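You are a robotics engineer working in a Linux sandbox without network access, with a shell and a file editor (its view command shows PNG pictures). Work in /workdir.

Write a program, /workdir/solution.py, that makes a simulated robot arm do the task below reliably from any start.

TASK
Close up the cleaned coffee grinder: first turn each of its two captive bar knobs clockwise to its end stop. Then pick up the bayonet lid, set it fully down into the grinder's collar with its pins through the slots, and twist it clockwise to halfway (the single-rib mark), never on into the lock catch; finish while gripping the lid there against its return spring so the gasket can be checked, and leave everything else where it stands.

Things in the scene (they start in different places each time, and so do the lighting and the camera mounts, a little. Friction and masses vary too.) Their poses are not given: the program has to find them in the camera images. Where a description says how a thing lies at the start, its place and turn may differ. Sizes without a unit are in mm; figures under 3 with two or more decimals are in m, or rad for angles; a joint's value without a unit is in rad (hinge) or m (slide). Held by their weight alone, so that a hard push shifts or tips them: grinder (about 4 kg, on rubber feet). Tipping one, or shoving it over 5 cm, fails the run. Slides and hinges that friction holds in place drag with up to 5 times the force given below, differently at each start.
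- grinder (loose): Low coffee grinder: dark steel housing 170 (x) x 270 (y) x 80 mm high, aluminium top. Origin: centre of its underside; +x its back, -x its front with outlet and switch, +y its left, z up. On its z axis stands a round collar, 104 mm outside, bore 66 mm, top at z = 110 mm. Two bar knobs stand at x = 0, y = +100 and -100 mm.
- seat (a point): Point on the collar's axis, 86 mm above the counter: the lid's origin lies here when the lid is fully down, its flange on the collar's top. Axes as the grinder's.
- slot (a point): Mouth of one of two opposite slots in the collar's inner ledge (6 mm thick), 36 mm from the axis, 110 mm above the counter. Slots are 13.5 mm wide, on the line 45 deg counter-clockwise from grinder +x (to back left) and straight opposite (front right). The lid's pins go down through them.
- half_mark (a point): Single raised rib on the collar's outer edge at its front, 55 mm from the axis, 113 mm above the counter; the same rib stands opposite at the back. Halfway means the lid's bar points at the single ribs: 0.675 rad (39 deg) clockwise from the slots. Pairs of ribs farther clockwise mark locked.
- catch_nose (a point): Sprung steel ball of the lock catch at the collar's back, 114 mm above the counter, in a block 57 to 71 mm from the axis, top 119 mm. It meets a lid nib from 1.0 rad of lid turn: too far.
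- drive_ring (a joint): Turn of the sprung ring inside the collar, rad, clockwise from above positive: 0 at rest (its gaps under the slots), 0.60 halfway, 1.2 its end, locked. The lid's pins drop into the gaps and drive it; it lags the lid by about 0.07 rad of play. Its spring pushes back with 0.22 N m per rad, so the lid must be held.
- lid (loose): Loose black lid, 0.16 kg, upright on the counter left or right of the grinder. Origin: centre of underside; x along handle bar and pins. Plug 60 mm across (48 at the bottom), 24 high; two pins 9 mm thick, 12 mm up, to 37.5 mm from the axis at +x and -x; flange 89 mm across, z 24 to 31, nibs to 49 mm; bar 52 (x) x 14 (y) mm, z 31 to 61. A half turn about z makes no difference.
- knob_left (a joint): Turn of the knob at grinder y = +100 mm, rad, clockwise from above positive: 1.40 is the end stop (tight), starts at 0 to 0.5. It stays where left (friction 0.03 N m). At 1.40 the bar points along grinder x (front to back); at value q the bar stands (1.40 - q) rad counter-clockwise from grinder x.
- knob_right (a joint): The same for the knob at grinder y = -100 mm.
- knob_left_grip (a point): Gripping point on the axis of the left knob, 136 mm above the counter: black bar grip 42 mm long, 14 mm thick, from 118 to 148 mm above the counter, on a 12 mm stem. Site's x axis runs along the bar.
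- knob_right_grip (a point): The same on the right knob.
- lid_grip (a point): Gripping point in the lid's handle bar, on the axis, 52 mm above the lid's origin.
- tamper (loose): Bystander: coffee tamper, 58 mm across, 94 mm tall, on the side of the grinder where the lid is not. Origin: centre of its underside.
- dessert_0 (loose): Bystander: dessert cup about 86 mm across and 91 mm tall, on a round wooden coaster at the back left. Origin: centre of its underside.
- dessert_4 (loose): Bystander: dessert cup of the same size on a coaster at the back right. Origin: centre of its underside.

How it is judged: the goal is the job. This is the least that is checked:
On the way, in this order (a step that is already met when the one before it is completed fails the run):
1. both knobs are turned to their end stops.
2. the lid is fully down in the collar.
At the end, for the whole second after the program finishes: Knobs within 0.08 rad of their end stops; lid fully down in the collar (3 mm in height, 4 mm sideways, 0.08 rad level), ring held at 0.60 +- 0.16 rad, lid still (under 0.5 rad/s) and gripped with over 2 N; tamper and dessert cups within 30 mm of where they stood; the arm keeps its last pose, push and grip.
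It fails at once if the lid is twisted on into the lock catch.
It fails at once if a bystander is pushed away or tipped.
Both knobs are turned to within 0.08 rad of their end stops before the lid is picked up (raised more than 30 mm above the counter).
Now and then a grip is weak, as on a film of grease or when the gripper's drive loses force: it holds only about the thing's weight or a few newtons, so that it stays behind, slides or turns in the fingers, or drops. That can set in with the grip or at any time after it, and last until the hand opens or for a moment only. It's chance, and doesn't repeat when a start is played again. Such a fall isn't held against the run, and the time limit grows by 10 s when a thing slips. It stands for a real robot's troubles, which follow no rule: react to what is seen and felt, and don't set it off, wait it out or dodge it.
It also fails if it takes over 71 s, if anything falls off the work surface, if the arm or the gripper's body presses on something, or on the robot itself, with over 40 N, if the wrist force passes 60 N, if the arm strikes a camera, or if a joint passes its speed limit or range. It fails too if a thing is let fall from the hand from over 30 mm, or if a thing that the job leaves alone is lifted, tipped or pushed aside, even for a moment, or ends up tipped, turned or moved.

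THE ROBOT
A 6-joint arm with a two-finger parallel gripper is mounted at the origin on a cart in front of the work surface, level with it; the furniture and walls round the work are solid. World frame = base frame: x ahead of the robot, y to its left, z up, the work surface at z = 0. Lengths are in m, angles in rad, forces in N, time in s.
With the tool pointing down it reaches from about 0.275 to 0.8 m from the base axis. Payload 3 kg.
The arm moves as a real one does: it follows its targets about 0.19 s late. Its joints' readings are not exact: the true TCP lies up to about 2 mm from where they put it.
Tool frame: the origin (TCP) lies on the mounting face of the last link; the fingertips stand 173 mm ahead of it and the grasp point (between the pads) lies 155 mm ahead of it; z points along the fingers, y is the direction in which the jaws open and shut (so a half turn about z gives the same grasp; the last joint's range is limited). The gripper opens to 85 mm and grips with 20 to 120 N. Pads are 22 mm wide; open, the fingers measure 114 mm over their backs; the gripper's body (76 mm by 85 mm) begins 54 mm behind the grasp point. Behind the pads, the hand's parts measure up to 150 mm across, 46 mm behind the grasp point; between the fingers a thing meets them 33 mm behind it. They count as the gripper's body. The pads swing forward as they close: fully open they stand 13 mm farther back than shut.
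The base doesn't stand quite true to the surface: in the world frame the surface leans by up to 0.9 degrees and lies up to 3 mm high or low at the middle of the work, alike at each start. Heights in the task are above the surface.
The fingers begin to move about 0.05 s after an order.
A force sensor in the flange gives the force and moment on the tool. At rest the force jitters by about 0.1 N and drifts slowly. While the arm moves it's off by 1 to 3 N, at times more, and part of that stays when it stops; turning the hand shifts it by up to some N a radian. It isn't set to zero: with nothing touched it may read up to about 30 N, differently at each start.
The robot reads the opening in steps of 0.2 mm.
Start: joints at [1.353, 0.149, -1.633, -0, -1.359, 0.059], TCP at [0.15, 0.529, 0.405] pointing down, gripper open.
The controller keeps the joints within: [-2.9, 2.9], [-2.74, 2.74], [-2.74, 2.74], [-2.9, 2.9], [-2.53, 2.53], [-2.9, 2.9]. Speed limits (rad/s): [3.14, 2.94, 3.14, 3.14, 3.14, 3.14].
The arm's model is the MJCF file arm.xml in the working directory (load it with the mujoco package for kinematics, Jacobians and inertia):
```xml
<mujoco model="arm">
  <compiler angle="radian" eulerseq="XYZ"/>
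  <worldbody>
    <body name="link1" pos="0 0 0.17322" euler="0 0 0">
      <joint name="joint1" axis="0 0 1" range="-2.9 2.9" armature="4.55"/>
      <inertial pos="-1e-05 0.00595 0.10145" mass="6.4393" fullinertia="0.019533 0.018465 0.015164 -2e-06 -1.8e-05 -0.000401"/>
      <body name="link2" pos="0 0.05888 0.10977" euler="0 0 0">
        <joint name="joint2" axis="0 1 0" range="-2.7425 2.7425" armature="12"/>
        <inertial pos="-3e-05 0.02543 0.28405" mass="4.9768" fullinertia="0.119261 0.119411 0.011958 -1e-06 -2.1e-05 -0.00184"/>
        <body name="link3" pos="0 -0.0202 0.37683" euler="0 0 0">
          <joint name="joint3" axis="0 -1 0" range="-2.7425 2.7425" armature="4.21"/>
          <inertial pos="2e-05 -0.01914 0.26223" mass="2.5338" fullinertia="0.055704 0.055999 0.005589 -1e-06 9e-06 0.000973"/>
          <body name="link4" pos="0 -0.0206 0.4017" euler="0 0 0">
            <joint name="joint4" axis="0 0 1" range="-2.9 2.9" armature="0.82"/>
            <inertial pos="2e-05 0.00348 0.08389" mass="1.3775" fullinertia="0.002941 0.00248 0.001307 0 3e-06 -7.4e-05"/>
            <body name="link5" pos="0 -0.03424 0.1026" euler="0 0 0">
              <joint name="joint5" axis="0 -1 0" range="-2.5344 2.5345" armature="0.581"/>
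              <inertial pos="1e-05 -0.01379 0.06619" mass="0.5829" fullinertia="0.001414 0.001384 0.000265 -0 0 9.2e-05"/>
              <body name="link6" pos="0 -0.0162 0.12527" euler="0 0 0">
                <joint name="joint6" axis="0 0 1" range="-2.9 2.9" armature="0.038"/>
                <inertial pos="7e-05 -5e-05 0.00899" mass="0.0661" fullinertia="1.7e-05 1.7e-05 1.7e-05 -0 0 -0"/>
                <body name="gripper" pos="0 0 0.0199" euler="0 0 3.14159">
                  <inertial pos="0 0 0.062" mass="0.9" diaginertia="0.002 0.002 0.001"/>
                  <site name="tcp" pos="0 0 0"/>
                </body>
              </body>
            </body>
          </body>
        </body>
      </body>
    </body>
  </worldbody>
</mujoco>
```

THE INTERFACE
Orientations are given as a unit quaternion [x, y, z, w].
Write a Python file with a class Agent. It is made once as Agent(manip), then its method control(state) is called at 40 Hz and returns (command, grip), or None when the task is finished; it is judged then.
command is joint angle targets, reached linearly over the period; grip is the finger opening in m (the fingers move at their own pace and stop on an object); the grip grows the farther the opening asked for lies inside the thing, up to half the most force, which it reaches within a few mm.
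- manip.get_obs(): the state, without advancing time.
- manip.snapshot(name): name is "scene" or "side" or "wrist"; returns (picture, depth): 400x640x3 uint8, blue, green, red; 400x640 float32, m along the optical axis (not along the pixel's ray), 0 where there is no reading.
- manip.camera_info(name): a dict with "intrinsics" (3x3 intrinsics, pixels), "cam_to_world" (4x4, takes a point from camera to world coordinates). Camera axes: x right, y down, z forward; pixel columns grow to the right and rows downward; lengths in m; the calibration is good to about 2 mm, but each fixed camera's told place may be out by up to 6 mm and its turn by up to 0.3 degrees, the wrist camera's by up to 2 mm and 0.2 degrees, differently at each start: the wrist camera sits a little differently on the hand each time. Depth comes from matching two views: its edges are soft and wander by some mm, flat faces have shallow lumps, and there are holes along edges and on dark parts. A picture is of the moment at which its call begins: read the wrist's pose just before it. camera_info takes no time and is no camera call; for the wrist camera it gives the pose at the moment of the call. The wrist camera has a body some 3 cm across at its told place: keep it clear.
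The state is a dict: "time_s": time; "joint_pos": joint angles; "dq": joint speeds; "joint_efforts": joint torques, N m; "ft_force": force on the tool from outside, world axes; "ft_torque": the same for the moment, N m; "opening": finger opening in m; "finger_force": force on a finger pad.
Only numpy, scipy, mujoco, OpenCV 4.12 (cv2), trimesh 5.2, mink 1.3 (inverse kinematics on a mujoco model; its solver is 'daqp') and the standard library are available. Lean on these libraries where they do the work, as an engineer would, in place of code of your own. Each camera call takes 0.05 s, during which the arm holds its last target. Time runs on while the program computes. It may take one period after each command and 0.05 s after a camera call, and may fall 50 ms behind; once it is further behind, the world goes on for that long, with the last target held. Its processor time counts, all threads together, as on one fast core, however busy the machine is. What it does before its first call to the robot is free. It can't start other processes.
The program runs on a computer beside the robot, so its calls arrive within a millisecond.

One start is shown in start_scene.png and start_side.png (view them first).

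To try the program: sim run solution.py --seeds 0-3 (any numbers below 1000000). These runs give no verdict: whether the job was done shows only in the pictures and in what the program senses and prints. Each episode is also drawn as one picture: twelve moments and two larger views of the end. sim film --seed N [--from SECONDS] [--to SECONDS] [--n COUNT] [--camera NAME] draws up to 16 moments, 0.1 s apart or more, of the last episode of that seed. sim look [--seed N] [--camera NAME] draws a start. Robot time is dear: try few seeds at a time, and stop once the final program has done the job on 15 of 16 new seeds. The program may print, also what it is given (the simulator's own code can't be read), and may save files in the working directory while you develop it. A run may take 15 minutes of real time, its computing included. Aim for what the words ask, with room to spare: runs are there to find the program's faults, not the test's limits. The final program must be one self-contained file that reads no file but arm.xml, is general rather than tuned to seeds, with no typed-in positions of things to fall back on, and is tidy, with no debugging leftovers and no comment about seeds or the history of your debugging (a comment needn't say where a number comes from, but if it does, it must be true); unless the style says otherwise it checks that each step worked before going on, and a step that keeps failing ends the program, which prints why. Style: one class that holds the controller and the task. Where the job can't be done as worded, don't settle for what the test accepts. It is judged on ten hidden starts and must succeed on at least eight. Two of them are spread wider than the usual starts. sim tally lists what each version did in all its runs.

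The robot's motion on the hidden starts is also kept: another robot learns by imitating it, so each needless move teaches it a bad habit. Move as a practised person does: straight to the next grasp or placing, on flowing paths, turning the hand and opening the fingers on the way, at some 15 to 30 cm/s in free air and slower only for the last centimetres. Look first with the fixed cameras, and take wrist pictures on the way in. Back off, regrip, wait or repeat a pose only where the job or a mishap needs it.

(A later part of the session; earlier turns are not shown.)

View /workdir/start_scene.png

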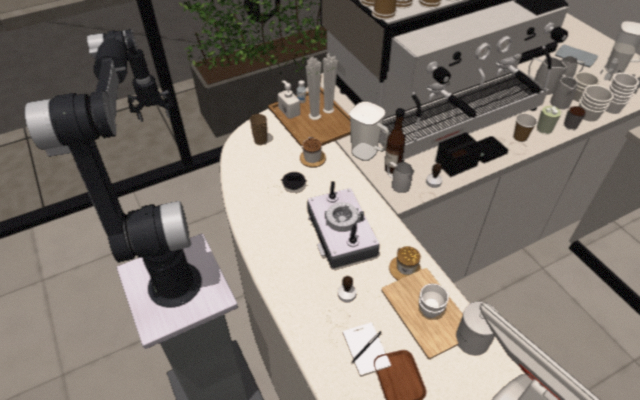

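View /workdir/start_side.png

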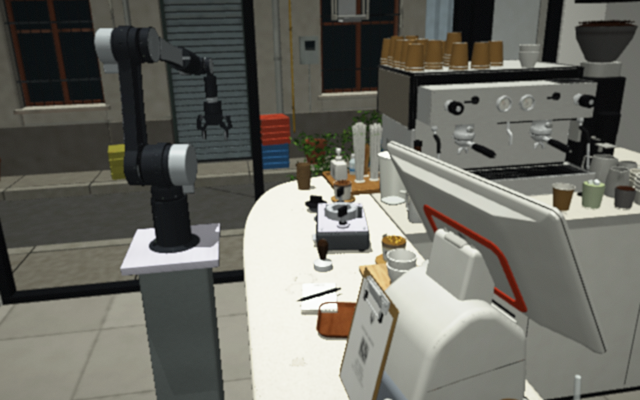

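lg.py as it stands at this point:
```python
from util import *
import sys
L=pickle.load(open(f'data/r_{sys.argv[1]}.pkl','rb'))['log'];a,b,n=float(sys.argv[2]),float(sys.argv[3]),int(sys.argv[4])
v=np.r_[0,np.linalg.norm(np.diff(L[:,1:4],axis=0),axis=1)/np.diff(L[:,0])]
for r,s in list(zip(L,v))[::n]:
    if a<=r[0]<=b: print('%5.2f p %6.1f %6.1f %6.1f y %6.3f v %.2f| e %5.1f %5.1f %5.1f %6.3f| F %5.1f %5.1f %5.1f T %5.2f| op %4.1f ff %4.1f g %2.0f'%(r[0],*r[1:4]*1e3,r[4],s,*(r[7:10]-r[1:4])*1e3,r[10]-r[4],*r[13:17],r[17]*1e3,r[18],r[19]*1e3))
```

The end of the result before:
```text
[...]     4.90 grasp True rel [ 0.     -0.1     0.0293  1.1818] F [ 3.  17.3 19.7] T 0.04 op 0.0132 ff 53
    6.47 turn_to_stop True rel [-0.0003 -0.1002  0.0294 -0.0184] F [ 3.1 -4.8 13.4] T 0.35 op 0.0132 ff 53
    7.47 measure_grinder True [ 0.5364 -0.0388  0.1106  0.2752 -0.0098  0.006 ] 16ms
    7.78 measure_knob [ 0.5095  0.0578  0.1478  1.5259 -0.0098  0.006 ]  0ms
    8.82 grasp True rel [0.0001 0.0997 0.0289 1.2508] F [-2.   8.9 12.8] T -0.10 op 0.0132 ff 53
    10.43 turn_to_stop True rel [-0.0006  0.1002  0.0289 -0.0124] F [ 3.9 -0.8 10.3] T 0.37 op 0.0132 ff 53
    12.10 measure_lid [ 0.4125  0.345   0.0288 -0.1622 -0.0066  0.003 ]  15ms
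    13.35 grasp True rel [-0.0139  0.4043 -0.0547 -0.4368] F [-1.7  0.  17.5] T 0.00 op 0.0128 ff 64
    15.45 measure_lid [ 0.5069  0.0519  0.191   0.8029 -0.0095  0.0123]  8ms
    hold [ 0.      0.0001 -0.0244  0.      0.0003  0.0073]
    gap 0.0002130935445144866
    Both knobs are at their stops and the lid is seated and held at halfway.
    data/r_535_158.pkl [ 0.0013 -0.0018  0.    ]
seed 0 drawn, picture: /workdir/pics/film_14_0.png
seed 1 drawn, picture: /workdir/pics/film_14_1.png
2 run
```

```bash
cd /workdir; python lg.py 535_158 3.5 9.5 2; python lg.py 535_158 12.5 21 4
```

View /workdir/pics/film_14_1.png

```text
 3.52 p  516.7  -58.9  230.6 y  1.432 v 0.20| e  22.9 -31.5  -2.5  0.009| F  -0.1  -0.0  -0.5 T  0.01| op 59.9 ff  0.0 g 60
 3.58 p  521.9  -67.0  230.3 y  1.433 v 0.19| e  21.6 -29.6  -2.4  0.009| F  -0.1  -0.1  -0.7 T  0.01| op 59.9 ff  0.0 g 60
 3.62 p  526.8  -74.5  230.1 y  1.435 v 0.18| e  20.3 -27.6  -2.4  0.008| F  -0.1  -0.1  -1.4 T  0.01| op 59.9 ff  0.0 g 60
 3.67 p  531.5  -81.7  229.9 y  1.437 v 0.17| e  18.8 -25.6  -2.4  0.008| F  -0.1  -0.0  -1.2 T  0.02| op 59.9 ff  0.0 g 60
 3.73 p  536.3  -88.5  229.7 y  1.438 v 0.17| e  16.9 -23.4  -2.4  0.007| F  -0.1   0.1  -1.2 T  0.02| op 59.9 ff  0.0 g 60
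 3.77 p  541.1  -95.0  229.5 y  1.440 v 0.16| e  14.6 -21.0  -3.1  0.007| F  -0.1   0.0  -0.6 T  0.02| op 59.9 ff  0.0 g 60
 3.83 p  545.7 -100.9  229.1 y  1.442 v 0.15| e  12.3 -18.7  -5.6  0.006| F  -0.2  -0.0  -0.6 T  0.02| op 59.9 ff  0.0 g 60
 3.88 p  549.8 -106.2  228.5 y  1.443 v 0.13| e  10.2 -16.4  -9.5  0.005| F  -0.1  -0.1  -0.6 T  0.02| op 59.9 ff  0.0 g 60
 3.92 p  553.0 -110.9  227.3 y  1.444 v 0.11| e   8.5 -14.3 -14.4  0.005| F  -0.0   0.0   0.0 T  0.00| op 59.9 ff  0.0 g 60
 4.03 p  556.1 -118.3  222.1 y  1.446 v 0.09| e   6.9  -9.9 -21.6  0.004| F  -0.1   0.0  -0.1 T  0.01| op 59.9 ff  0.0 g 60
 4.08 p  556.8 -120.7  218.7 y  1.447 v 0.09| e   7.1  -9.7 -33.3  0.005| F  -0.1   0.2   0.2 T  0.00| op 59.9 ff  0.0 g 60
 4.12 p  558.7 -123.1  214.2 y  1.448 v 0.12| e   5.3  -8.7 -41.7  0.005| F   0.0   0.3   0.5 T  0.01| op 59.9 ff  0.0 g 60
 4.17 p  562.4 -125.7  208.3 y  1.449 v 0.16| e   1.4  -6.9 -45.4  0.005| F   0.1   0.2   1.3 T  0.01| op 59.9 ff  0.0 g 60
 4.22 p  565.8 -128.3  200.2 y  1.451 v 0.19| e  -2.2  -5.1 -44.7  0.005| F   0.0  -0.0   1.0 T  0.01| op 59.9 ff  0.0 g 60
 4.28 p  567.2 -130.2  189.8 y  1.452 v 0.22| e  -3.7  -3.8 -40.4  0.005| F   0.0  -0.0   0.7 T -0.00| op 59.9 ff  0.0 g 60
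 4.33 p  567.1 -131.6  179.0 y  1.453 v 0.21| e  -3.8  -3.0 -34.6  0.005| F   0.1   0.0   0.3 T  0.01| op 59.9 ff  0.0 g 60
 4.38 p  566.6 -132.6  169.3 y  1.454 v 0.19| e  -3.4  -2.4 -28.3  0.004| F   0.0   0.2   0.7 T  0.01| op 59.9 ff  0.0 g 60
 4.42 p  566.1 -133.4  161.0 y  1.455 v 0.16| e  -3.0  -1.7 -21.5  0.003| F   0.0   0.1   0.9 T -0.00| op 59.9 ff  0.0 g 34
 4.47 p  565.6 -134.1  154.1 y  1.456 v 0.13| e  -2.4  -1.1 -14.7  0.002| F   0.0   0.1   0.3 T  0.00| op 57.5 ff  0.0 g 34
 4.53 p  564.9 -134.6  148.7 y  1.457 v 0.10| e  -1.8  -0.6  -9.3  0.002| F  -0.0   0.2   0.0 T -0.00| op 50.5 ff  0.0 g 34
 4.58 p  564.4 -134.8  145.0 y  1.457 v 0.07| e  -1.2  -0.3  -5.6  0.001| F   0.0   0.1   0.2 T  0.00| op 43.1 ff  0.0 g 34
 4.62 p  564.0 -135.0  142.8 y  1.458 v 0.04| e  -0.8  -0.2  -3.4  0.001| F   0.0   0.1   0.3 T  0.00| op 35.6 ff  0.0 g 34
 4.67 p  563.9 -135.1  141.7 y  1.458 v 0.02| e  -0.7  -0.1  -2.3  0.000| F  -0.0   0.0   0.0 T  0.00| op 34.0 ff  0.0 g 12
 4.72 p  563.9 -135.2  141.2 y  1.458 v 0.01| e  -0.7  -0.0  -1.8  0.000| F  -0.0   0.0   0.0 T  0.00| op 31.5 ff  0.0 g 12
 4.78 p  563.9 -135.2  140.9 y  1.458 v 0.00| e  -0.7   0.0  -1.5  0.000| F  -0.0   0.0   0.0 T  0.00| op 24.5 ff  0.0 g 12
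 4.83 p  563.8 -135.2  140.7 y  1.458 v 0.00| e  -0.7   0.0  -1.3 -0.000| F   0.0   0.0  -0.0 T -0.00| op 16.9 ff  0.0 g 12
 4.88 p  563.2 -135.2  140.6 y  1.459 v 0.00| e  -0.2   0.0  -1.2 -0.000| F   2.0  15.9  16.9 T  0.04| op 13.2 ff 52.4 g 12
 4.92 p  563.2 -135.2  140.6 y  1.459 v 0.00| e  -0.4   0.1  -1.0 -0.006| F   3.5  18.0  21.1 T  0.05| op 13.2 ff 53.3 g 12
 4.97 p  563.2 -135.2  140.6 y  1.459 v 0.00| e  -0.6   0.2  -0.9 -0.024| F   3.8  18.5  22.2 T  0.04| op 13.2 ff 53.3 g 12
 5.03 p  563.2 -135.2  140.6 y  1.459 v 0.00| e  -0.8   0.2  -0.7 -0.053| F   3.9  18.6  22.4 T  0.04| op 13.2 ff 53.3 g 12
 5.08 p  563.2 -135.2  140.6 y  1.454 v 0.00| e  -0.9   0.3  -0.6 -0.088| F   3.9  18.7  22.4 T  0.06| op 13.2 ff 53.3 g 12
 5.12 p  563.2 -135.2  140.6 y  1.441 v 0.00| e  -1.1   0.3  -0.4 -0.124| F   3.7  18.6  22.5 T  0.06| op 13.2 ff 53.3 g 12
 5.17 p  563.2 -135.2  140.6 y  1.420 v 0.00| e  -1.3   0.4  -0.3 -0.160| F   3.4  18.5  22.6 T  0.07| op 13.2 ff 53.3 g 12
 5.22 p  563.2 -135.2  140.6 y  1.390 v 0.00| e  -1.4   0.4  -0.1 -0.196| F   2.8  16.8  25.1 T  0.06| op 13.2 ff 53.9 g 12
 5.28 p  563.2 -135.2  140.6 y  1.350 v 0.00| e  -1.5   0.5   0.1 -0.228| F   1.9  15.3  26.5 T  0.06| op 13.2 ff 54.0 g 12
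 5.33 p  563.2 -135.2  140.6 y  1.302 v 0.00| e  -1.7   0.5   0.3 -0.257| F   1.1  14.6  27.4 T  0.06| op 13.2 ff 53.9 g 12
 5.38 p  563.2 -135.2  140.6 y  1.246 v 0.00| e  -1.8   0.5   0.5 -0.280| F   0.3  14.0  26.7 T  0.05| op 13.2 ff 53.9 g 12
 5.42 p  563.2 -135.2  140.6 y  1.183 v 0.00| e  -1.9   0.6   0.7 -0.298| F  -0.6  13.4  26.4 T  0.05| op 13.2 ff 53.9 g 12
 5.47 p  563.2 -135.2  140.6 y  1.115 v 0.00| e  -2.0   0.7   0.9 -0.310| F  -1.7  12.6  26.5 T  0.05| op 13.2 ff 53.9 g 12
 5.53 p  563.2 -135.2  140.6 y  1.042 v 0.00| e  -2.1   0.7   1.0 -0.316| F  -2.6  11.5  27.4 T  0.04| op 13.2 ff 54.0 g 12
 5.58 p  563.2 -135.2  140.5 y  0.966 v 0.00| e  -2.2   0.8   1.3 -0.315| F  -3.0   8.7  30.2 T  0.03| op 13.2 ff 54.6 g 12
 5.62 p  563.2 -135.3  140.5 y  0.889 v 0.00| e  -2.3   0.9   1.5 -0.308| F  -1.5   8.7  30.2 T  0.03| op 13.2 ff 54.4 g 12
 5.67 p  563.2 -135.3  140.6 y  0.812 v 0.00| e  -2.3   0.9   1.7 -0.295| F  -1.3   8.1  27.3 T  0.03| op 13.2 ff 53.9 g 12
 5.72 p  563.1 -135.3  140.6 y  0.737 v 0.00| e  -2.3   1.0   1.8 -0.275| F  -0.6   5.3  23.7 T  0.02| op 13.2 ff 53.5 g 12
 5.78 p  563.0 -135.3  140.7 y  0.665 v 0.00| e  -2.2   1.0   1.9 -0.250| F   0.7   1.9  20.9 T  0.01| op 13.2 ff 53.1 g 12
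 5.83 p  563.0 -135.3  140.7 y  0.598 v 0.00| e  -2.2   1.0   2.0 -0.219| F   1.7  -0.3  18.2 T  0.01| op 13.2 ff 52.9 g 12
 5.88 p  563.0 -135.3  140.7 y  0.538 v 0.00| e  -2.1   1.0   2.0 -0.189| F   2.3  -1.8  16.7 T  0.01| op 13.2 ff 52.8 g 12
 5.92 p  563.0 -135.3  140.7 y  0.485 v 0.00| e  -2.1   1.0   2.1 -0.160| F   2.8  -2.7  15.1 T  0.01| op 13.2 ff 52.8 g 12
 5.97 p  562.9 -135.3  140.7 y  0.440 v 0.00| e  -2.1   1.0   2.2 -0.128| F   3.0  -3.3  14.3 T  0.00| op 13.2 ff 52.7 g 12
 6.03 p  563.0 -135.4  140.8 y  0.402 v 0.00| e  -2.0   1.0   2.2 -0.100| F   3.2  -3.6  13.9 T -0.01| op 13.2 ff 52.7 g 12
 6.08 p  563.0 -135.4  140.8 y  0.371 v 0.00| e  -2.0   1.0   2.3 -0.079| F   3.3  -3.9  14.2 T -0.01| op 13.2 ff 52.7 g 12
 6.12 p  563.0 -135.4  140.8 y  0.348 v 0.00| e  -2.0   1.0   2.3 -0.066| F   3.3  -4.1  13.5 T -0.01| op 13.2 ff 52.7 g 12
 6.17 p  563.0 -135.4  140.8 y  0.329 v 0.00| e  -1.9   1.0   2.4 -0.058| F   3.4  -4.2  13.4 T -0.01| op 13.2 ff 52.7 g 12
 6.22 p  563.0 -135.4  140.8 y  0.314 v 0.00| e  -1.9   0.9   2.4 -0.052| F   3.4  -4.3  13.5 T -0.01| op 13.2 ff 52.7 g 12
 6.28 p  563.0 -135.4  140.8 y  0.301 v 0.00| e  -1.9   0.9   2.5 -0.049| F   3.4  -4.4  13.6 T -0.01| op 13.2 ff 52.7 g 12
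 6.33 p  563.0 -135.4  140.8 y  0.289 v 0.00| e  -1.8   0.9   2.5 -0.047| F   3.4  -4.5  13.1 T -0.01| op 13.2 ff 52.7 g 12
 6.38 p  563.0 -135.4  140.8 y  0.278 v 0.00| e  -1.8   0.9   2.6 -0.046| F   3.5  -4.6  13.1 T -0.01| op 13.2 ff 52.6 g 12
 6.42 p  563.0 -135.4  140.8 y  0.268 v 0.00| e  -1.8   0.8   2.6 -0.046| F   3.5  -4.7  13.6 T  0.07| op 13.2 ff 52.7 g 12
 6.47 p  563.0 -135.4  140.8 y  0.259 v 0.00| e   0.0   0.0   0.0 -0.000| F   3.1  -4.8  13.4 T  0.35| op 13.2 ff 53.1 g 60
 6.53 p  562.9 -135.4  140.8 y  0.250 v 0.00| e   0.0  -0.0   0.0  0.009| F   2.8  -4.5  13.7 T  0.64| op 13.2 ff 54.4 g 60
 6.58 p  562.7 -135.3  140.5 y  0.246 v 0.00| e   0.3  -0.1   0.7  0.013| F   0.6  -1.2   3.5 T  0.10| op 19.0 ff  0.0 g 60
 6.62 p  562.6 -135.3  140.4 y  0.246 v 0.00| e   0.4  -0.1   4.4  0.013| F   0.2  -0.4   0.7 T -0.04| op 26.4 ff  0.0 g 60
 6.67 p  562.6 -135.3  140.4 y  0.250 v 0.00| e   0.4  -0.1  11.4  0.008| F   0.1  -0.2   0.0 T -0.08| op 34.0 ff  0.0 g 60
 6.72 p  562.6 -135.3  140.4 y  0.253 v 0.00| e   0.4  -0.1  21.0  0.005| F   0.1  -0.1   0.1 T -0.08| op 41.4 ff  0.0 g 60
 6.78 p  562.1 -135.2  140.5 y  0.255 v 0.02| e   0.8  -0.1  32.4  0.004| F   0.2  -0.2  -0.4 T -0.08| op 48.8 ff  0.0 g 60
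 6.83 p  560.1 -134.9  142.1 y  0.257 v 0.07| e   2.4   1.1  42.9  0.011| F   0.1  -0.2  -2.1 T -0.08| op 56.2 ff  0.0 g 60
 6.88 p  558.6 -134.7  147.8 y  0.258 v 0.14| e   3.0   4.1  49.2  0.030| F  -0.1  -0.1  -2.4 T -0.09| op 59.9 ff  0.0 g 60
 6.92 p  558.7 -134.7  157.2 y  0.260 v 0.20| e   1.5   9.3  50.2  0.059| F  -0.1  -0.1  -2.1 T -0.09| op 59.9 ff  0.0 g 60
 6.97 p  559.3 -134.8  168.5 y  0.266 v 0.23| e  -1.0  16.2  47.2  0.094| F   0.1  -0.2  -0.9 T -0.08| op 59.9 ff  0.0 g 60
 7.03 p  559.1 -134.7  180.0 y  0.278 v 0.23| e  -3.2  24.4  40.9  0.133| F   0.1  -0.4  -0.6 T -0.09| op 59.9 ff  0.0 g 60
 7.08 p  558.3 -132.6  190.8 y  0.298 v 0.22| e  -5.1  32.1  31.7  0.172| F  -0.1  -0.5   0.0 T -0.09| op 59.9 ff  0.0 g 60
 7.12 p  557.0 -128.3  200.1 y  0.328 v 0.20| e  -6.9  38.8  22.4  0.208| F  -0.0  -0.5   0.8 T -0.09| op 59.9 ff  0.0 g 60
 7.17 p  555.8 -122.2  208.0 y  0.368 v 0.20| e  -9.1  44.6  14.5  0.240| F  -0.3  -0.4  -0.4 T -0.09| op 59.9 ff  0.0 g 60
 7.22 p  555.6 -114.6  215.0 y  0.417 v 0.21| e -12.5  49.7   7.5  0.268| F  -0.1  -0.4  -0.9 T -0.09| op 59.9 ff  0.0 g 60
 7.28 p  554.5 -105.5  219.4 y  0.474 v 0.21| e -15.1  53.8   3.1  0.291| F  -0.0  -0.4  -0.4 T -0.09| op 59.9 ff  0.0 g 60
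 7.33 p  552.0  -94.9  221.4 y  0.537 v 0.23| e -16.3  56.7   1.1  0.309| F  -0.1  -0.3  -0.1 T -0.08| op 59.9 ff  0.0 g 60
 7.38 p  548.6  -83.3  222.0 y  0.607 v 0.25| e -16.8  58.5   0.5  0.321| F  -0.1  -0.3   0.0 T -0.09| op 59.9 ff  0.0 g 60
 7.42 p  545.1  -71.0  222.2 y  0.680 v 0.26| e -16.9  59.4   0.3  0.327| F  -0.1  -0.2  -0.3 T -0.07| op 59.9 ff  0.0 g 60
 7.47 p  541.4  -58.2  222.4 y  0.757 v 0.27| e -16.7  59.2   0.1  0.327| F  -0.1  -0.2   1.1 T -0.07| op 59.9 ff  0.0 g 60
 7.58 p  534.3  -33.0  222.8 y  0.904 v 0.24| e -14.2  50.3  -1.8  0.279| F   0.2   0.2  -0.0 T -0.06| op 59.9 ff  0.0 g 60
 7.62 p  531.4  -22.9  223.0 y  0.965 v 0.20| e -15.3  54.5  -7.3  0.304| F  -0.0  -0.0  -0.7 T -0.06| op 59.9 ff  0.0 g 60
 7.67 p  528.5  -12.6  222.9 y  1.030 v 0.22| e -15.2  54.2 -13.9  0.299| F  -0.1  -0.2  -0.2 T -0.05| op 59.9 ff  0.0 g 60
 7.72 p  524.7   -1.1  221.7 y  1.102 v 0.25| e -13.3  49.3 -19.0  0.268| F  -0.1  -0.2   0.6 T -0.04| op 59.9 ff  0.0 g 60
 7.78 p  520.9   10.9  218.9 y  1.173 v 0.26| e -10.9  42.3 -22.9  0.227| F  -0.0   0.0   0.0 T  0.00| op 59.9 ff  0.0 g 60
 7.88 p  515.6   30.7  209.7 y  1.288 v 0.20| e  -6.7  26.4 -24.7  0.143| F   0.3   0.1  -1.6 T  0.01| op 59.9 ff  0.0 g 60
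 7.92 p  513.6   37.1  205.3 y  1.326 v 0.15| e  -4.8  20.6 -31.7  0.123| F   0.2   0.1  -1.2 T  0.01| op 59.9 ff  0.0 g 60
 7.97 p  512.4   42.1  201.1 y  1.359 v 0.13| e  -3.4  15.6 -36.1  0.106| F   0.2   0.1  -0.7 T  0.02| op 59.9 ff  0.0 g 60
 8.03 p  512.1   46.1  196.1 y  1.388 v 0.13| e  -3.0  11.6 -37.7  0.092| F   0.1   0.1  -0.4 T  0.03| op 59.9 ff  0.0 g 60
 8.07 p  512.0   48.7  189.1 y  1.413 v 0.15| e  -2.9   9.0 -37.2  0.082| F   0.2   0.1  -0.7 T  0.03| op 59.9 ff  0.0 g 60
 8.12 p  511.8   50.2  181.1 y  1.434 v 0.16| e  -2.5   7.5 -35.0  0.074| F   0.1   0.1  -1.1 T  0.03| op 59.9 ff  0.0 g 60
 8.18 p  511.4   51.0  173.2 y  1.452 v 0.16| e  -2.1   6.7 -31.6  0.066| F   0.1   0.0  -1.2 T  0.03| op 59.9 ff  0.0 g 60
 8.22 p  511.3   51.4  165.8 y  1.468 v 0.14| e  -1.9   6.3 -27.0  0.056| F  -0.0   0.0  -2.0 T  0.04| op 59.9 ff  0.0 g 34
 8.28 p  511.3   51.8  159.0 y  1.483 v 0.13| e  -1.9   5.9 -21.2  0.043| F  -0.1   0.0  -1.6 T  0.04| op 59.9 ff  0.0 g 34
 8.32 p  511.2   52.3  152.8 y  1.496 v 0.12| e  -1.8   5.3 -15.0  0.030| F  -0.1  -0.0  -1.6 T  0.03| op 54.2 ff  0.0 g 34
 8.38 p  510.9   53.0  147.6 y  1.506 v 0.10| e  -1.5   4.7  -9.8  0.020| F  -0.0  -0.0  -1.3 T  0.04| op 46.8 ff  0.0 g 34
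 8.43 p  510.5   53.7  143.9 y  1.513 v 0.07| e  -1.1   4.0  -6.1  0.013| F  -0.1  -0.0  -1.9 T  0.04| op 39.3 ff  0.0 g 34
 8.47 p  510.2   54.3  141.7 y  1.518 v 0.04| e  -0.8   3.4  -3.9  0.008| F  -0.1   0.0  -2.3 T  0.04| op 34.2 ff  0.0 g 34
 8.53 p  510.0   55.2  140.4 y  1.521 v 0.03| e  -0.6   2.5  -2.6  0.005| F  -0.0   0.0  -2.0 T  0.04| op 34.0 ff  0.0 g 34
 8.57 p  509.9   56.0  139.7 y  1.523 v 0.02| e  -0.5   1.7  -1.9  0.003| F  -0.0   0.0   0.0 T  0.00| op 34.0 ff  0.0 g 12
 8.62 p  509.9   56.5  139.4 y  1.524 v 0.01| e  -0.5   1.1  -1.5  0.002| F  -0.0   0.0   0.0 T  0.00| op 34.0 ff  0.0 g 12
 8.68 p  509.9   56.9  139.1 y  1.525 v 0.01| e  -0.5   0.8  -1.3  0.001| F  -0.0   0.0   0.0 T  0.00| op 28.0 ff  0.0 g 12
 8.72 p  509.8   57.1  138.9 y  1.526 v 0.01| e  -0.4   0.6  -1.1  0.000| F   0.0  -0.0  -0.0 T -0.00| op 20.6 ff  0.0 g 12
 8.78 p  509.6   57.3  138.7 y  1.526 v 0.01| e  -0.2   0.4  -0.8  0.000| F  -0.0   5.4   7.0 T -0.06| op 13.6 ff 22.7 g 12
 8.82 p  509.6   57.4  138.7 y  1.526 v 0.00| e  -0.3   0.3  -0.8 -0.001| F  -2.0   8.9  12.8 T -0.10| op 13.2 ff 53.4 g 12
 8.88 p  509.6   57.4  138.7 y  1.526 v 0.00| e  -0.4   0.3  -0.8 -0.013| F  -2.7   9.8  14.1 T -0.11| op 13.2 ff 53.5 g 12
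 8.93 p  509.6   57.4  138.7 y  1.526 v 0.00| e  -0.5   0.3  -0.7 -0.035| F  -2.9   9.9  14.5 T -0.11| op 13.2 ff 53.5 g 12
 8.97 p  509.6   57.4  138.7 y  1.526 v 0.00| e  -0.6   0.2  -0.6 -0.067| F  -2.9  10.0  14.5 T -0.10| op 13.2 ff 53.4 g 12
 9.03 p  509.6   57.4  138.7 y  1.517 v 0.00| e  -0.7   0.2  -0.6 -0.102| F  -3.1  10.1  14.4 T  0.07| op 13.2 ff 53.4 g 12
 9.07 p  509.6   57.4  138.7 y  1.501 v 0.00| e  -0.8   0.2  -0.5 -0.137| F  -3.2  10.2  14.3 T  0.12| op 13.2 ff 53.4 g 12
 9.12 p  509.6   57.4  138.7 y  1.476 v 0.00| e  -0.9   0.2  -0.4 -0.173| F  -3.4  10.4  14.8 T  0.13| op 13.2 ff 53.4 g 12
 9.18 p  509.6   57.4  138.7 y  1.443 v 0.00| e  -1.0   0.2  -0.4 -0.206| F  -3.7  10.7  15.1 T  0.13| op 13.2 ff 53.4 g 12
 9.22 p  509.6   57.4  138.7 y  1.400 v 0.00| e  -1.1   0.2  -0.3 -0.237| F  -4.0  11.2  15.4 T  0.13| op 13.2 ff 53.5 g 12
 9.28 p  509.5   57.4  138.7 y  1.350 v 0.00| e  -1.1   0.2  -0.2 -0.264| F  -4.5  11.5  15.7 T  0.13| op 13.2 ff 53.6 g 12
 9.32 p  509.5   57.4  138.6 y  1.292 v 0.00| e  -1.2   0.2  -0.0 -0.286| F  -4.0  10.5  19.7 T  0.13| op 13.2 ff 54.3 g 12
 9.38 p  509.5   57.4  138.6 y  1.227 v 0.00| e  -1.3   0.2   0.1 -0.303| F  -4.2  10.7  20.9 T  0.12| op 13.2 ff 54.3 g 12
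 9.43 p  509.5   57.4  138.6 y  1.157 v 0.00| e  -1.4   0.2   0.2 -0.315| F  -4.8  11.3  21.1 T  0.11| op 13.2 ff 54.4 g 12
 9.47 p  509.4   57.4  138.6 y  1.083 v 0.00| e  -1.5   0.2   0.4 -0.320| F  -5.5  12.1  21.7 T  0.10| op 13.2 ff 54.5 g 12
12.57 p  417.4  347.7   99.1 y -0.268 v 0.25| e  -4.6  -2.5 -42.7  0.088| F   0.0  -0.1   1.5 T  0.01| op 59.9 ff  0.0 g 60
12.68 p  416.2  348.1   79.9 y -0.224 v 0.16| e  -3.6  -3.0 -28.1  0.062| F   0.1  -0.1   1.6 T  0.01| op 59.9 ff  0.0 g 34
12.78 p  415.8  348.3   68.2 y -0.191 v 0.09| e  -3.2  -3.2 -16.4  0.028| F   0.1  -0.1   1.2 T -0.00| op 54.2 ff  0.0 g 34
12.88 p  415.1  348.0   61.3 y -0.173 v 0.06| e  -2.5  -2.8  -9.5  0.011| F   0.1  -0.1   0.7 T  0.01| op 39.3 ff  0.0 g 34
12.97 p  414.0  347.0   57.1 y -0.166 v 0.04| e  -1.4  -1.9  -5.3  0.004| F   0.2  -0.2   1.3 T  0.00| op 34.0 ff  0.0 g 34
13.07 p  413.3  346.4   54.8 y -0.163 v 0.02| e  -0.7  -1.3  -3.0  0.001| F   0.1  -0.1   1.3 T  0.01| op 34.0 ff  0.0 g 34
13.18 p  412.9  346.0   53.5 y -0.162 v 0.01| e  -0.3  -0.9  -1.7 -0.000| F  -0.0   0.0   0.0 T  0.00| op 31.5 ff  0.0 g  6
13.28 p  412.7  345.8   52.8 y -0.162 v 0.01| e  -0.1  -0.7  -1.0 -0.001| F   0.0   0.0   0.0 T -0.00| op 16.9 ff  0.0 g  6
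13.38 p  412.8  345.9   52.8 y -0.162 v 0.00| e  -0.2  -0.8   0.7 -0.001| F  -2.1  -0.1  18.0 T -0.00| op 12.8 ff 63.6 g  6
13.47 p  412.8  345.9   52.8 y -0.162 v 0.00| e  -0.2  -0.8  13.0 -0.001| F  -2.4  -0.3  18.3 T  0.00| op 12.8 ff 63.6 g  6
13.57 p  412.4  345.5   53.1 y -0.162 v 0.02| e   0.2  -0.4  35.4 -0.000| F  -0.6   0.4   4.9 T -0.00| op 12.8 ff 60.8 g  6
13.68 p  408.9  342.1   61.1 y -0.162 v 0.14| e   3.7   3.0  57.2 -0.000| F  -0.1   0.0  -3.1 T  0.00| op 12.8 ff 60.7 g  6
13.78 p  408.1  341.4   81.9 y -0.161 v 0.25| e   4.6   3.8  68.6 -0.001| F  -0.2  -0.1  -3.2 T  0.00| op 12.8 ff 60.8 g  6
13.88 p  409.3  342.5  110.7 y -0.161 v 0.30| e   3.6   1.8  69.7  0.002| F  -0.0   0.2  -3.1 T  0.01| op 12.8 ff 60.8 g  6
13.97 p  410.1  343.2  141.5 y -0.160 v 0.31| e   4.4  -3.8  61.8  0.016| F   0.0   0.1  -1.7 T  0.01| op 12.8 ff 60.8 g  6
14.07 p  410.1  343.2  170.0 y -0.149 v 0.27| e   7.3 -13.0  45.9  0.035| F   0.0   0.2  -1.2 T  0.00| op 12.8 ff 60.8 g  6
14.18 p  410.9  339.9  192.0 y -0.128 v 0.20| e  10.8 -22.9  25.6  0.055| F  -0.2   0.4  -0.1 T  0.01| op 12.8 ff 60.8 g  6
14.28 p  413.7  331.5  204.4 y -0.097 v 0.14| e  13.5 -31.5  13.2  0.079| F  -0.3   0.2  -0.2 T -0.01| op 12.8 ff 60.8 g  6
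14.38 p  420.1  320.6  211.9 y -0.055 v 0.15| e  13.8 -41.0   5.7  0.102| F  -0.1   0.4  -0.7 T -0.00| op 12.8 ff 60.8 g  6
14.47 p  426.3  304.6  214.3 y -0.001 v 0.19| e  15.1 -48.3   3.3  0.122| F  -0.1   0.3  -1.7 T  0.01| op 12.8 ff 60.8 g  6
14.57 p  432.7  284.4  214.4 y  0.063 v 0.22| e  17.0 -53.7   3.2  0.140| F  -0.1   0.3  -2.0 T  0.00| op 12.8 ff 60.8 g  6
14.68 p  440.2  261.5  214.5 y  0.137 v 0.25| e  18.4 -58.3   3.1  0.154| F  -0.1   0.2  -1.8 T  0.01| op 12.8 ff 60.8 g  6
14.78 p  448.6  236.4  214.7 y  0.217 v 0.27| e  19.2 -61.7   2.9  0.164| F  -0.1   0.2  -2.4 T  0.01| op 12.8 ff 60.8 g  6
14.88 p  457.6  209.5  214.8 y  0.303 v 0.29| e  19.6 -63.9   2.8  0.171| F  -0.1   0.2  -0.7 T  0.01| op 12.8 ff 60.8 g  6
14.97 p  467.0  181.5  214.9 y  0.393 v 0.30| e  19.6 -64.7   2.7  0.173| F  -0.1   0.1  -1.8 T  0.01| op 12.8 ff 60.8 g  6
15.07 p  476.5  153.0  215.0 y  0.484 v 0.30| e  19.1 -64.3   2.6  0.172| F  -0.0   0.0  -1.1 T  0.01| op 12.8 ff 60.8 g  6
15.18 p  484.8  124.2  215.0 y  0.574 v 0.30| e  19.4 -62.0   2.6  0.166| F  -0.0   0.0  -2.3 T  0.02| op 12.8 ff 60.8 g  6
15.28 p  492.1   96.1  214.9 y  0.662 v 0.28| e  20.1 -58.4   2.7  0.156| F  -0.3   0.0  -2.7 T  0.03| op 12.8 ff 60.7 g  6
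15.38 p  500.8   70.1  215.3 y  0.745 v 0.27| e  18.4 -54.2   2.3  0.143| F  -0.2  -0.0  -2.4 T  0.03| op 12.8 ff 60.7 g  6
15.53 p  512.9   35.2  215.3 y  0.855 v 0.24| e  12.9 -39.6   2.4  0.098| F  -0.3  -0.2  -1.3 T  0.04| op 12.8 ff 60.7 g  6
15.62 p  518.5   18.4  215.1 y  0.908 v 0.16| e  13.6 -42.2   3.2  0.107| F  -0.2   0.1  -2.0 T  0.05| op 12.8 ff 60.7 g  6
15.72 p  524.0    1.7  215.4 y  0.964 v 0.18| e  10.9 -34.5  -0.5  0.079| F  -0.2   0.1  -2.6 T  0.05| op 12.8 ff 60.7 g  6
15.82 p  529.1  -13.4  215.1 y  1.009 v 0.14| e   7.5 -24.1 -11.3  0.049| F  -0.3  -0.2  -2.4 T  0.05| op 12.8 ff 60.8 g  6
15.93 p  530.4  -23.6  210.5 y  1.039 v 0.11| e   6.3 -14.7 -21.4  0.021| F  -0.5   0.2  -1.6 T  0.06| op 12.8 ff 60.7 g  6
16.02 p  535.3  -29.1  203.3 y  1.055 v 0.11| e   1.5  -9.2 -26.9  0.006| F  -0.3   0.0  -0.7 T  0.06| op 12.8 ff 60.8 g  6
16.12 p  538.0  -32.7  191.4 y  1.060 v 0.14| e  -1.2  -5.6 -21.4  0.000| F  -0.0   0.0  -0.4 T -0.01| op 12.8 ff 60.8 g  6
16.23 p  536.8  -35.1  178.7 y  1.062 v 0.11| e  -0.1  -3.1  -9.8 -0.001| F  -0.1   0.2  -0.6 T -0.01| op 12.8 ff 60.7 g  6
16.32 p  536.3  -36.5  171.9 y  1.061 v 0.05| e   0.5  -1.8  -4.7 -0.001| F  -0.1   0.3  -0.7 T  0.00| op 12.8 ff 60.7 g  6
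16.43 p  536.7  -37.3  169.6 y  1.061 v 0.02| e   0.0  -1.0  -4.9 -0.000| F  -0.1   0.3  -0.2 T -0.00| op 12.8 ff 60.7 g  6
16.52 p  537.0  -37.8  167.7 y  1.061 v 0.02| e  -0.3  -0.5  -6.0 -0.000| F  -0.1   0.3  -0.3 T  0.00| op 12.8 ff 60.7 g  6
16.62 p  537.0  -38.1  165.0 y  1.061 v 0.03| e  -0.3  -0.3  -6.7 -0.000| F  -0.0   0.3   0.1 T  0.00| op 12.8 ff 60.7 g  6
16.73 p  536.8  -38.2  161.7 y  1.061 v 0.03| e  -0.2  -0.2  -7.0  0.000| F  -0.1   0.3   0.2 T  0.00| op 12.8 ff 60.7 g  6
16.82 p  536.7  -38.3  158.2 y  1.061 v 0.04| e  -0.1  -0.1  -6.9  0.000| F  -0.1   0.3  -0.3 T  0.00| op 12.8 ff 60.7 g  6
16.93 p  536.7  -38.4  154.7 y  1.061 v 0.04| e  -0.0  -0.1  -6.4  0.000| F  -0.1   0.3  -0.2 T  0.00| op 12.8 ff 60.7 g  6
17.02 p  536.6  -38.4  151.3 y  1.061 v 0.03| e  -0.0  -0.1  -5.6 -0.000| F  -0.1   0.3   0.2 T  0.00| op 12.8 ff 60.7 g  6
17.12 p  536.6  -38.5  148.3 y  1.061 v 0.03| e   0.0  -0.1  -4.3 -0.000| F  -0.1   0.3  -0.1 T -0.01| op 12.8 ff 60.7 g  6
17.23 p  536.6  -38.5  145.9 y  1.061 v 0.02| e   0.0  -0.0  -2.9 -0.000| F  -0.0   0.3  -0.5 T  0.01| op 12.8 ff 60.7 g  6
17.32 p  536.6  -38.5  144.2 y  1.061 v 0.01| e   0.0  -0.0  -1.5 -0.000| F  -0.0   0.3  -0.4 T  0.00| op 12.8 ff 60.7 g  6
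17.43 p  536.6  -38.5  143.3 y  1.061 v 0.01| e   0.0  -0.0  -1.0 -0.000| F  -0.1   0.3  -0.6 T -0.01| op 12.8 ff 60.7 g  6
17.52 p  536.6  -38.5  142.9 y  1.061 v 0.00| e  -0.0  -0.0  -0.9 -0.000| F  -0.1   0.3  -0.2 T -0.00| op 12.8 ff 60.7 g  6
17.62 p  536.6  -38.5  142.5 y  1.061 v 0.00| e  -0.1   0.0  -0.9 -0.000| F  -0.0   0.4   0.4 T  0.00| op 12.8 ff 60.8 g  6
17.73 p  536.7  -38.5  142.3 y  1.061 v 0.00| e  -0.1   0.0  -1.1 -0.000| F  -0.1   1.1   2.9 T  0.01| op 12.8 ff 61.2 g  6
17.82 p  536.7  -38.5  142.1 y  1.061 v 0.00| e  -0.0   0.0   0.0 -0.004| F  -0.3   2.4   6.2 T  0.02| op 12.8 ff 61.8 g  6
17.93 p  536.8  -38.6  142.1 y  1.061 v 0.00| e  -0.1   0.0   0.1 -0.037| F  -0.2   2.7   8.4 T  0.03| op 12.8 ff 61.9 g  6
18.02 p  536.8  -38.6  142.1 y  1.049 v 0.00| e  -0.1   0.1   0.1 -0.087| F   0.3   1.3   8.0 T  0.09| op 12.8 ff 61.9 g  6
18.12 p  536.8  -38.6  142.1 y  1.013 v 0.00| e  -0.1   0.1   0.1 -0.137| F   0.6   1.0   8.1 T  0.10| op 12.8 ff 61.9 g  6
18.23 p  536.8  -38.6  142.1 y  0.953 v 0.00| e  -0.1   0.1   0.1 -0.177| F   0.7   1.8   8.5 T  0.12| op 12.8 ff 62.0 g  6
18.32 p  536.8  -38.5  142.1 y  0.871 v 0.00| e  -0.2   0.1   0.1 -0.201| F   0.8   2.8   8.5 T  0.15| op 12.8 ff 62.0 g  6
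18.43 p  536.8  -38.5  142.1 y  0.776 v 0.00| e  -0.2   0.1   0.1 -0.206| F   1.1   3.5   7.7 T  0.16| op 12.8 ff 61.9 g  6
18.52 p  536.8  -38.5  142.1 y  0.676 v 0.00| e  -0.2   0.1   0.1 -0.192| F   0.8   4.5   9.3 T  0.18| op 12.8 ff 62.1 g  6
18.62 p  536.8  -38.5  142.1 y  0.581 v 0.00| e  -0.3   0.2   0.1 -0.159| F   0.7   4.9   8.5 T  0.19| op 12.8 ff 62.1 g  6
18.73 p  536.8  -38.5  142.1 y  0.501 v 0.00| e  -0.3   0.2   0.1 -0.111| F   0.7   4.8   8.5 T  0.19| op 12.8 ff 62.0 g  6
18.82 p  536.8  -38.5  142.1 y  0.442 v 0.00| e  -0.3   0.3   0.1 -0.057| F   0.8   4.6   8.5 T  0.18| op 12.8 ff 62.1 g  6
18.93 p  536.8  -38.5  142.1 y  0.410 v 0.00| e  -0.4   0.4   0.2 -0.025| F   0.8   4.3   8.8 T  0.16| op 12.8 ff 62.0 g  6
19.02 p  536.8  -38.5  142.1 y  0.397 v 0.00| e  -0.4   0.4   0.2 -0.011| F   0.8   4.2   8.5 T  0.17| op 12.8 ff 62.0 g  6
19.12 p  536.8  -38.5  142.1 y  0.392 v 0.00| e  -0.4   0.4   0.2 -0.006| F   0.8   4.2   8.1 T  0.15| op 12.8 ff 62.0 g  6
19.23 p  536.8  -38.5  142.1 y  0.390 v 0.00| e  -0.4   0.4   0.2 -0.004| F   0.8   4.1   8.3 T  0.14| op 12.8 ff 62.0 g  6
```

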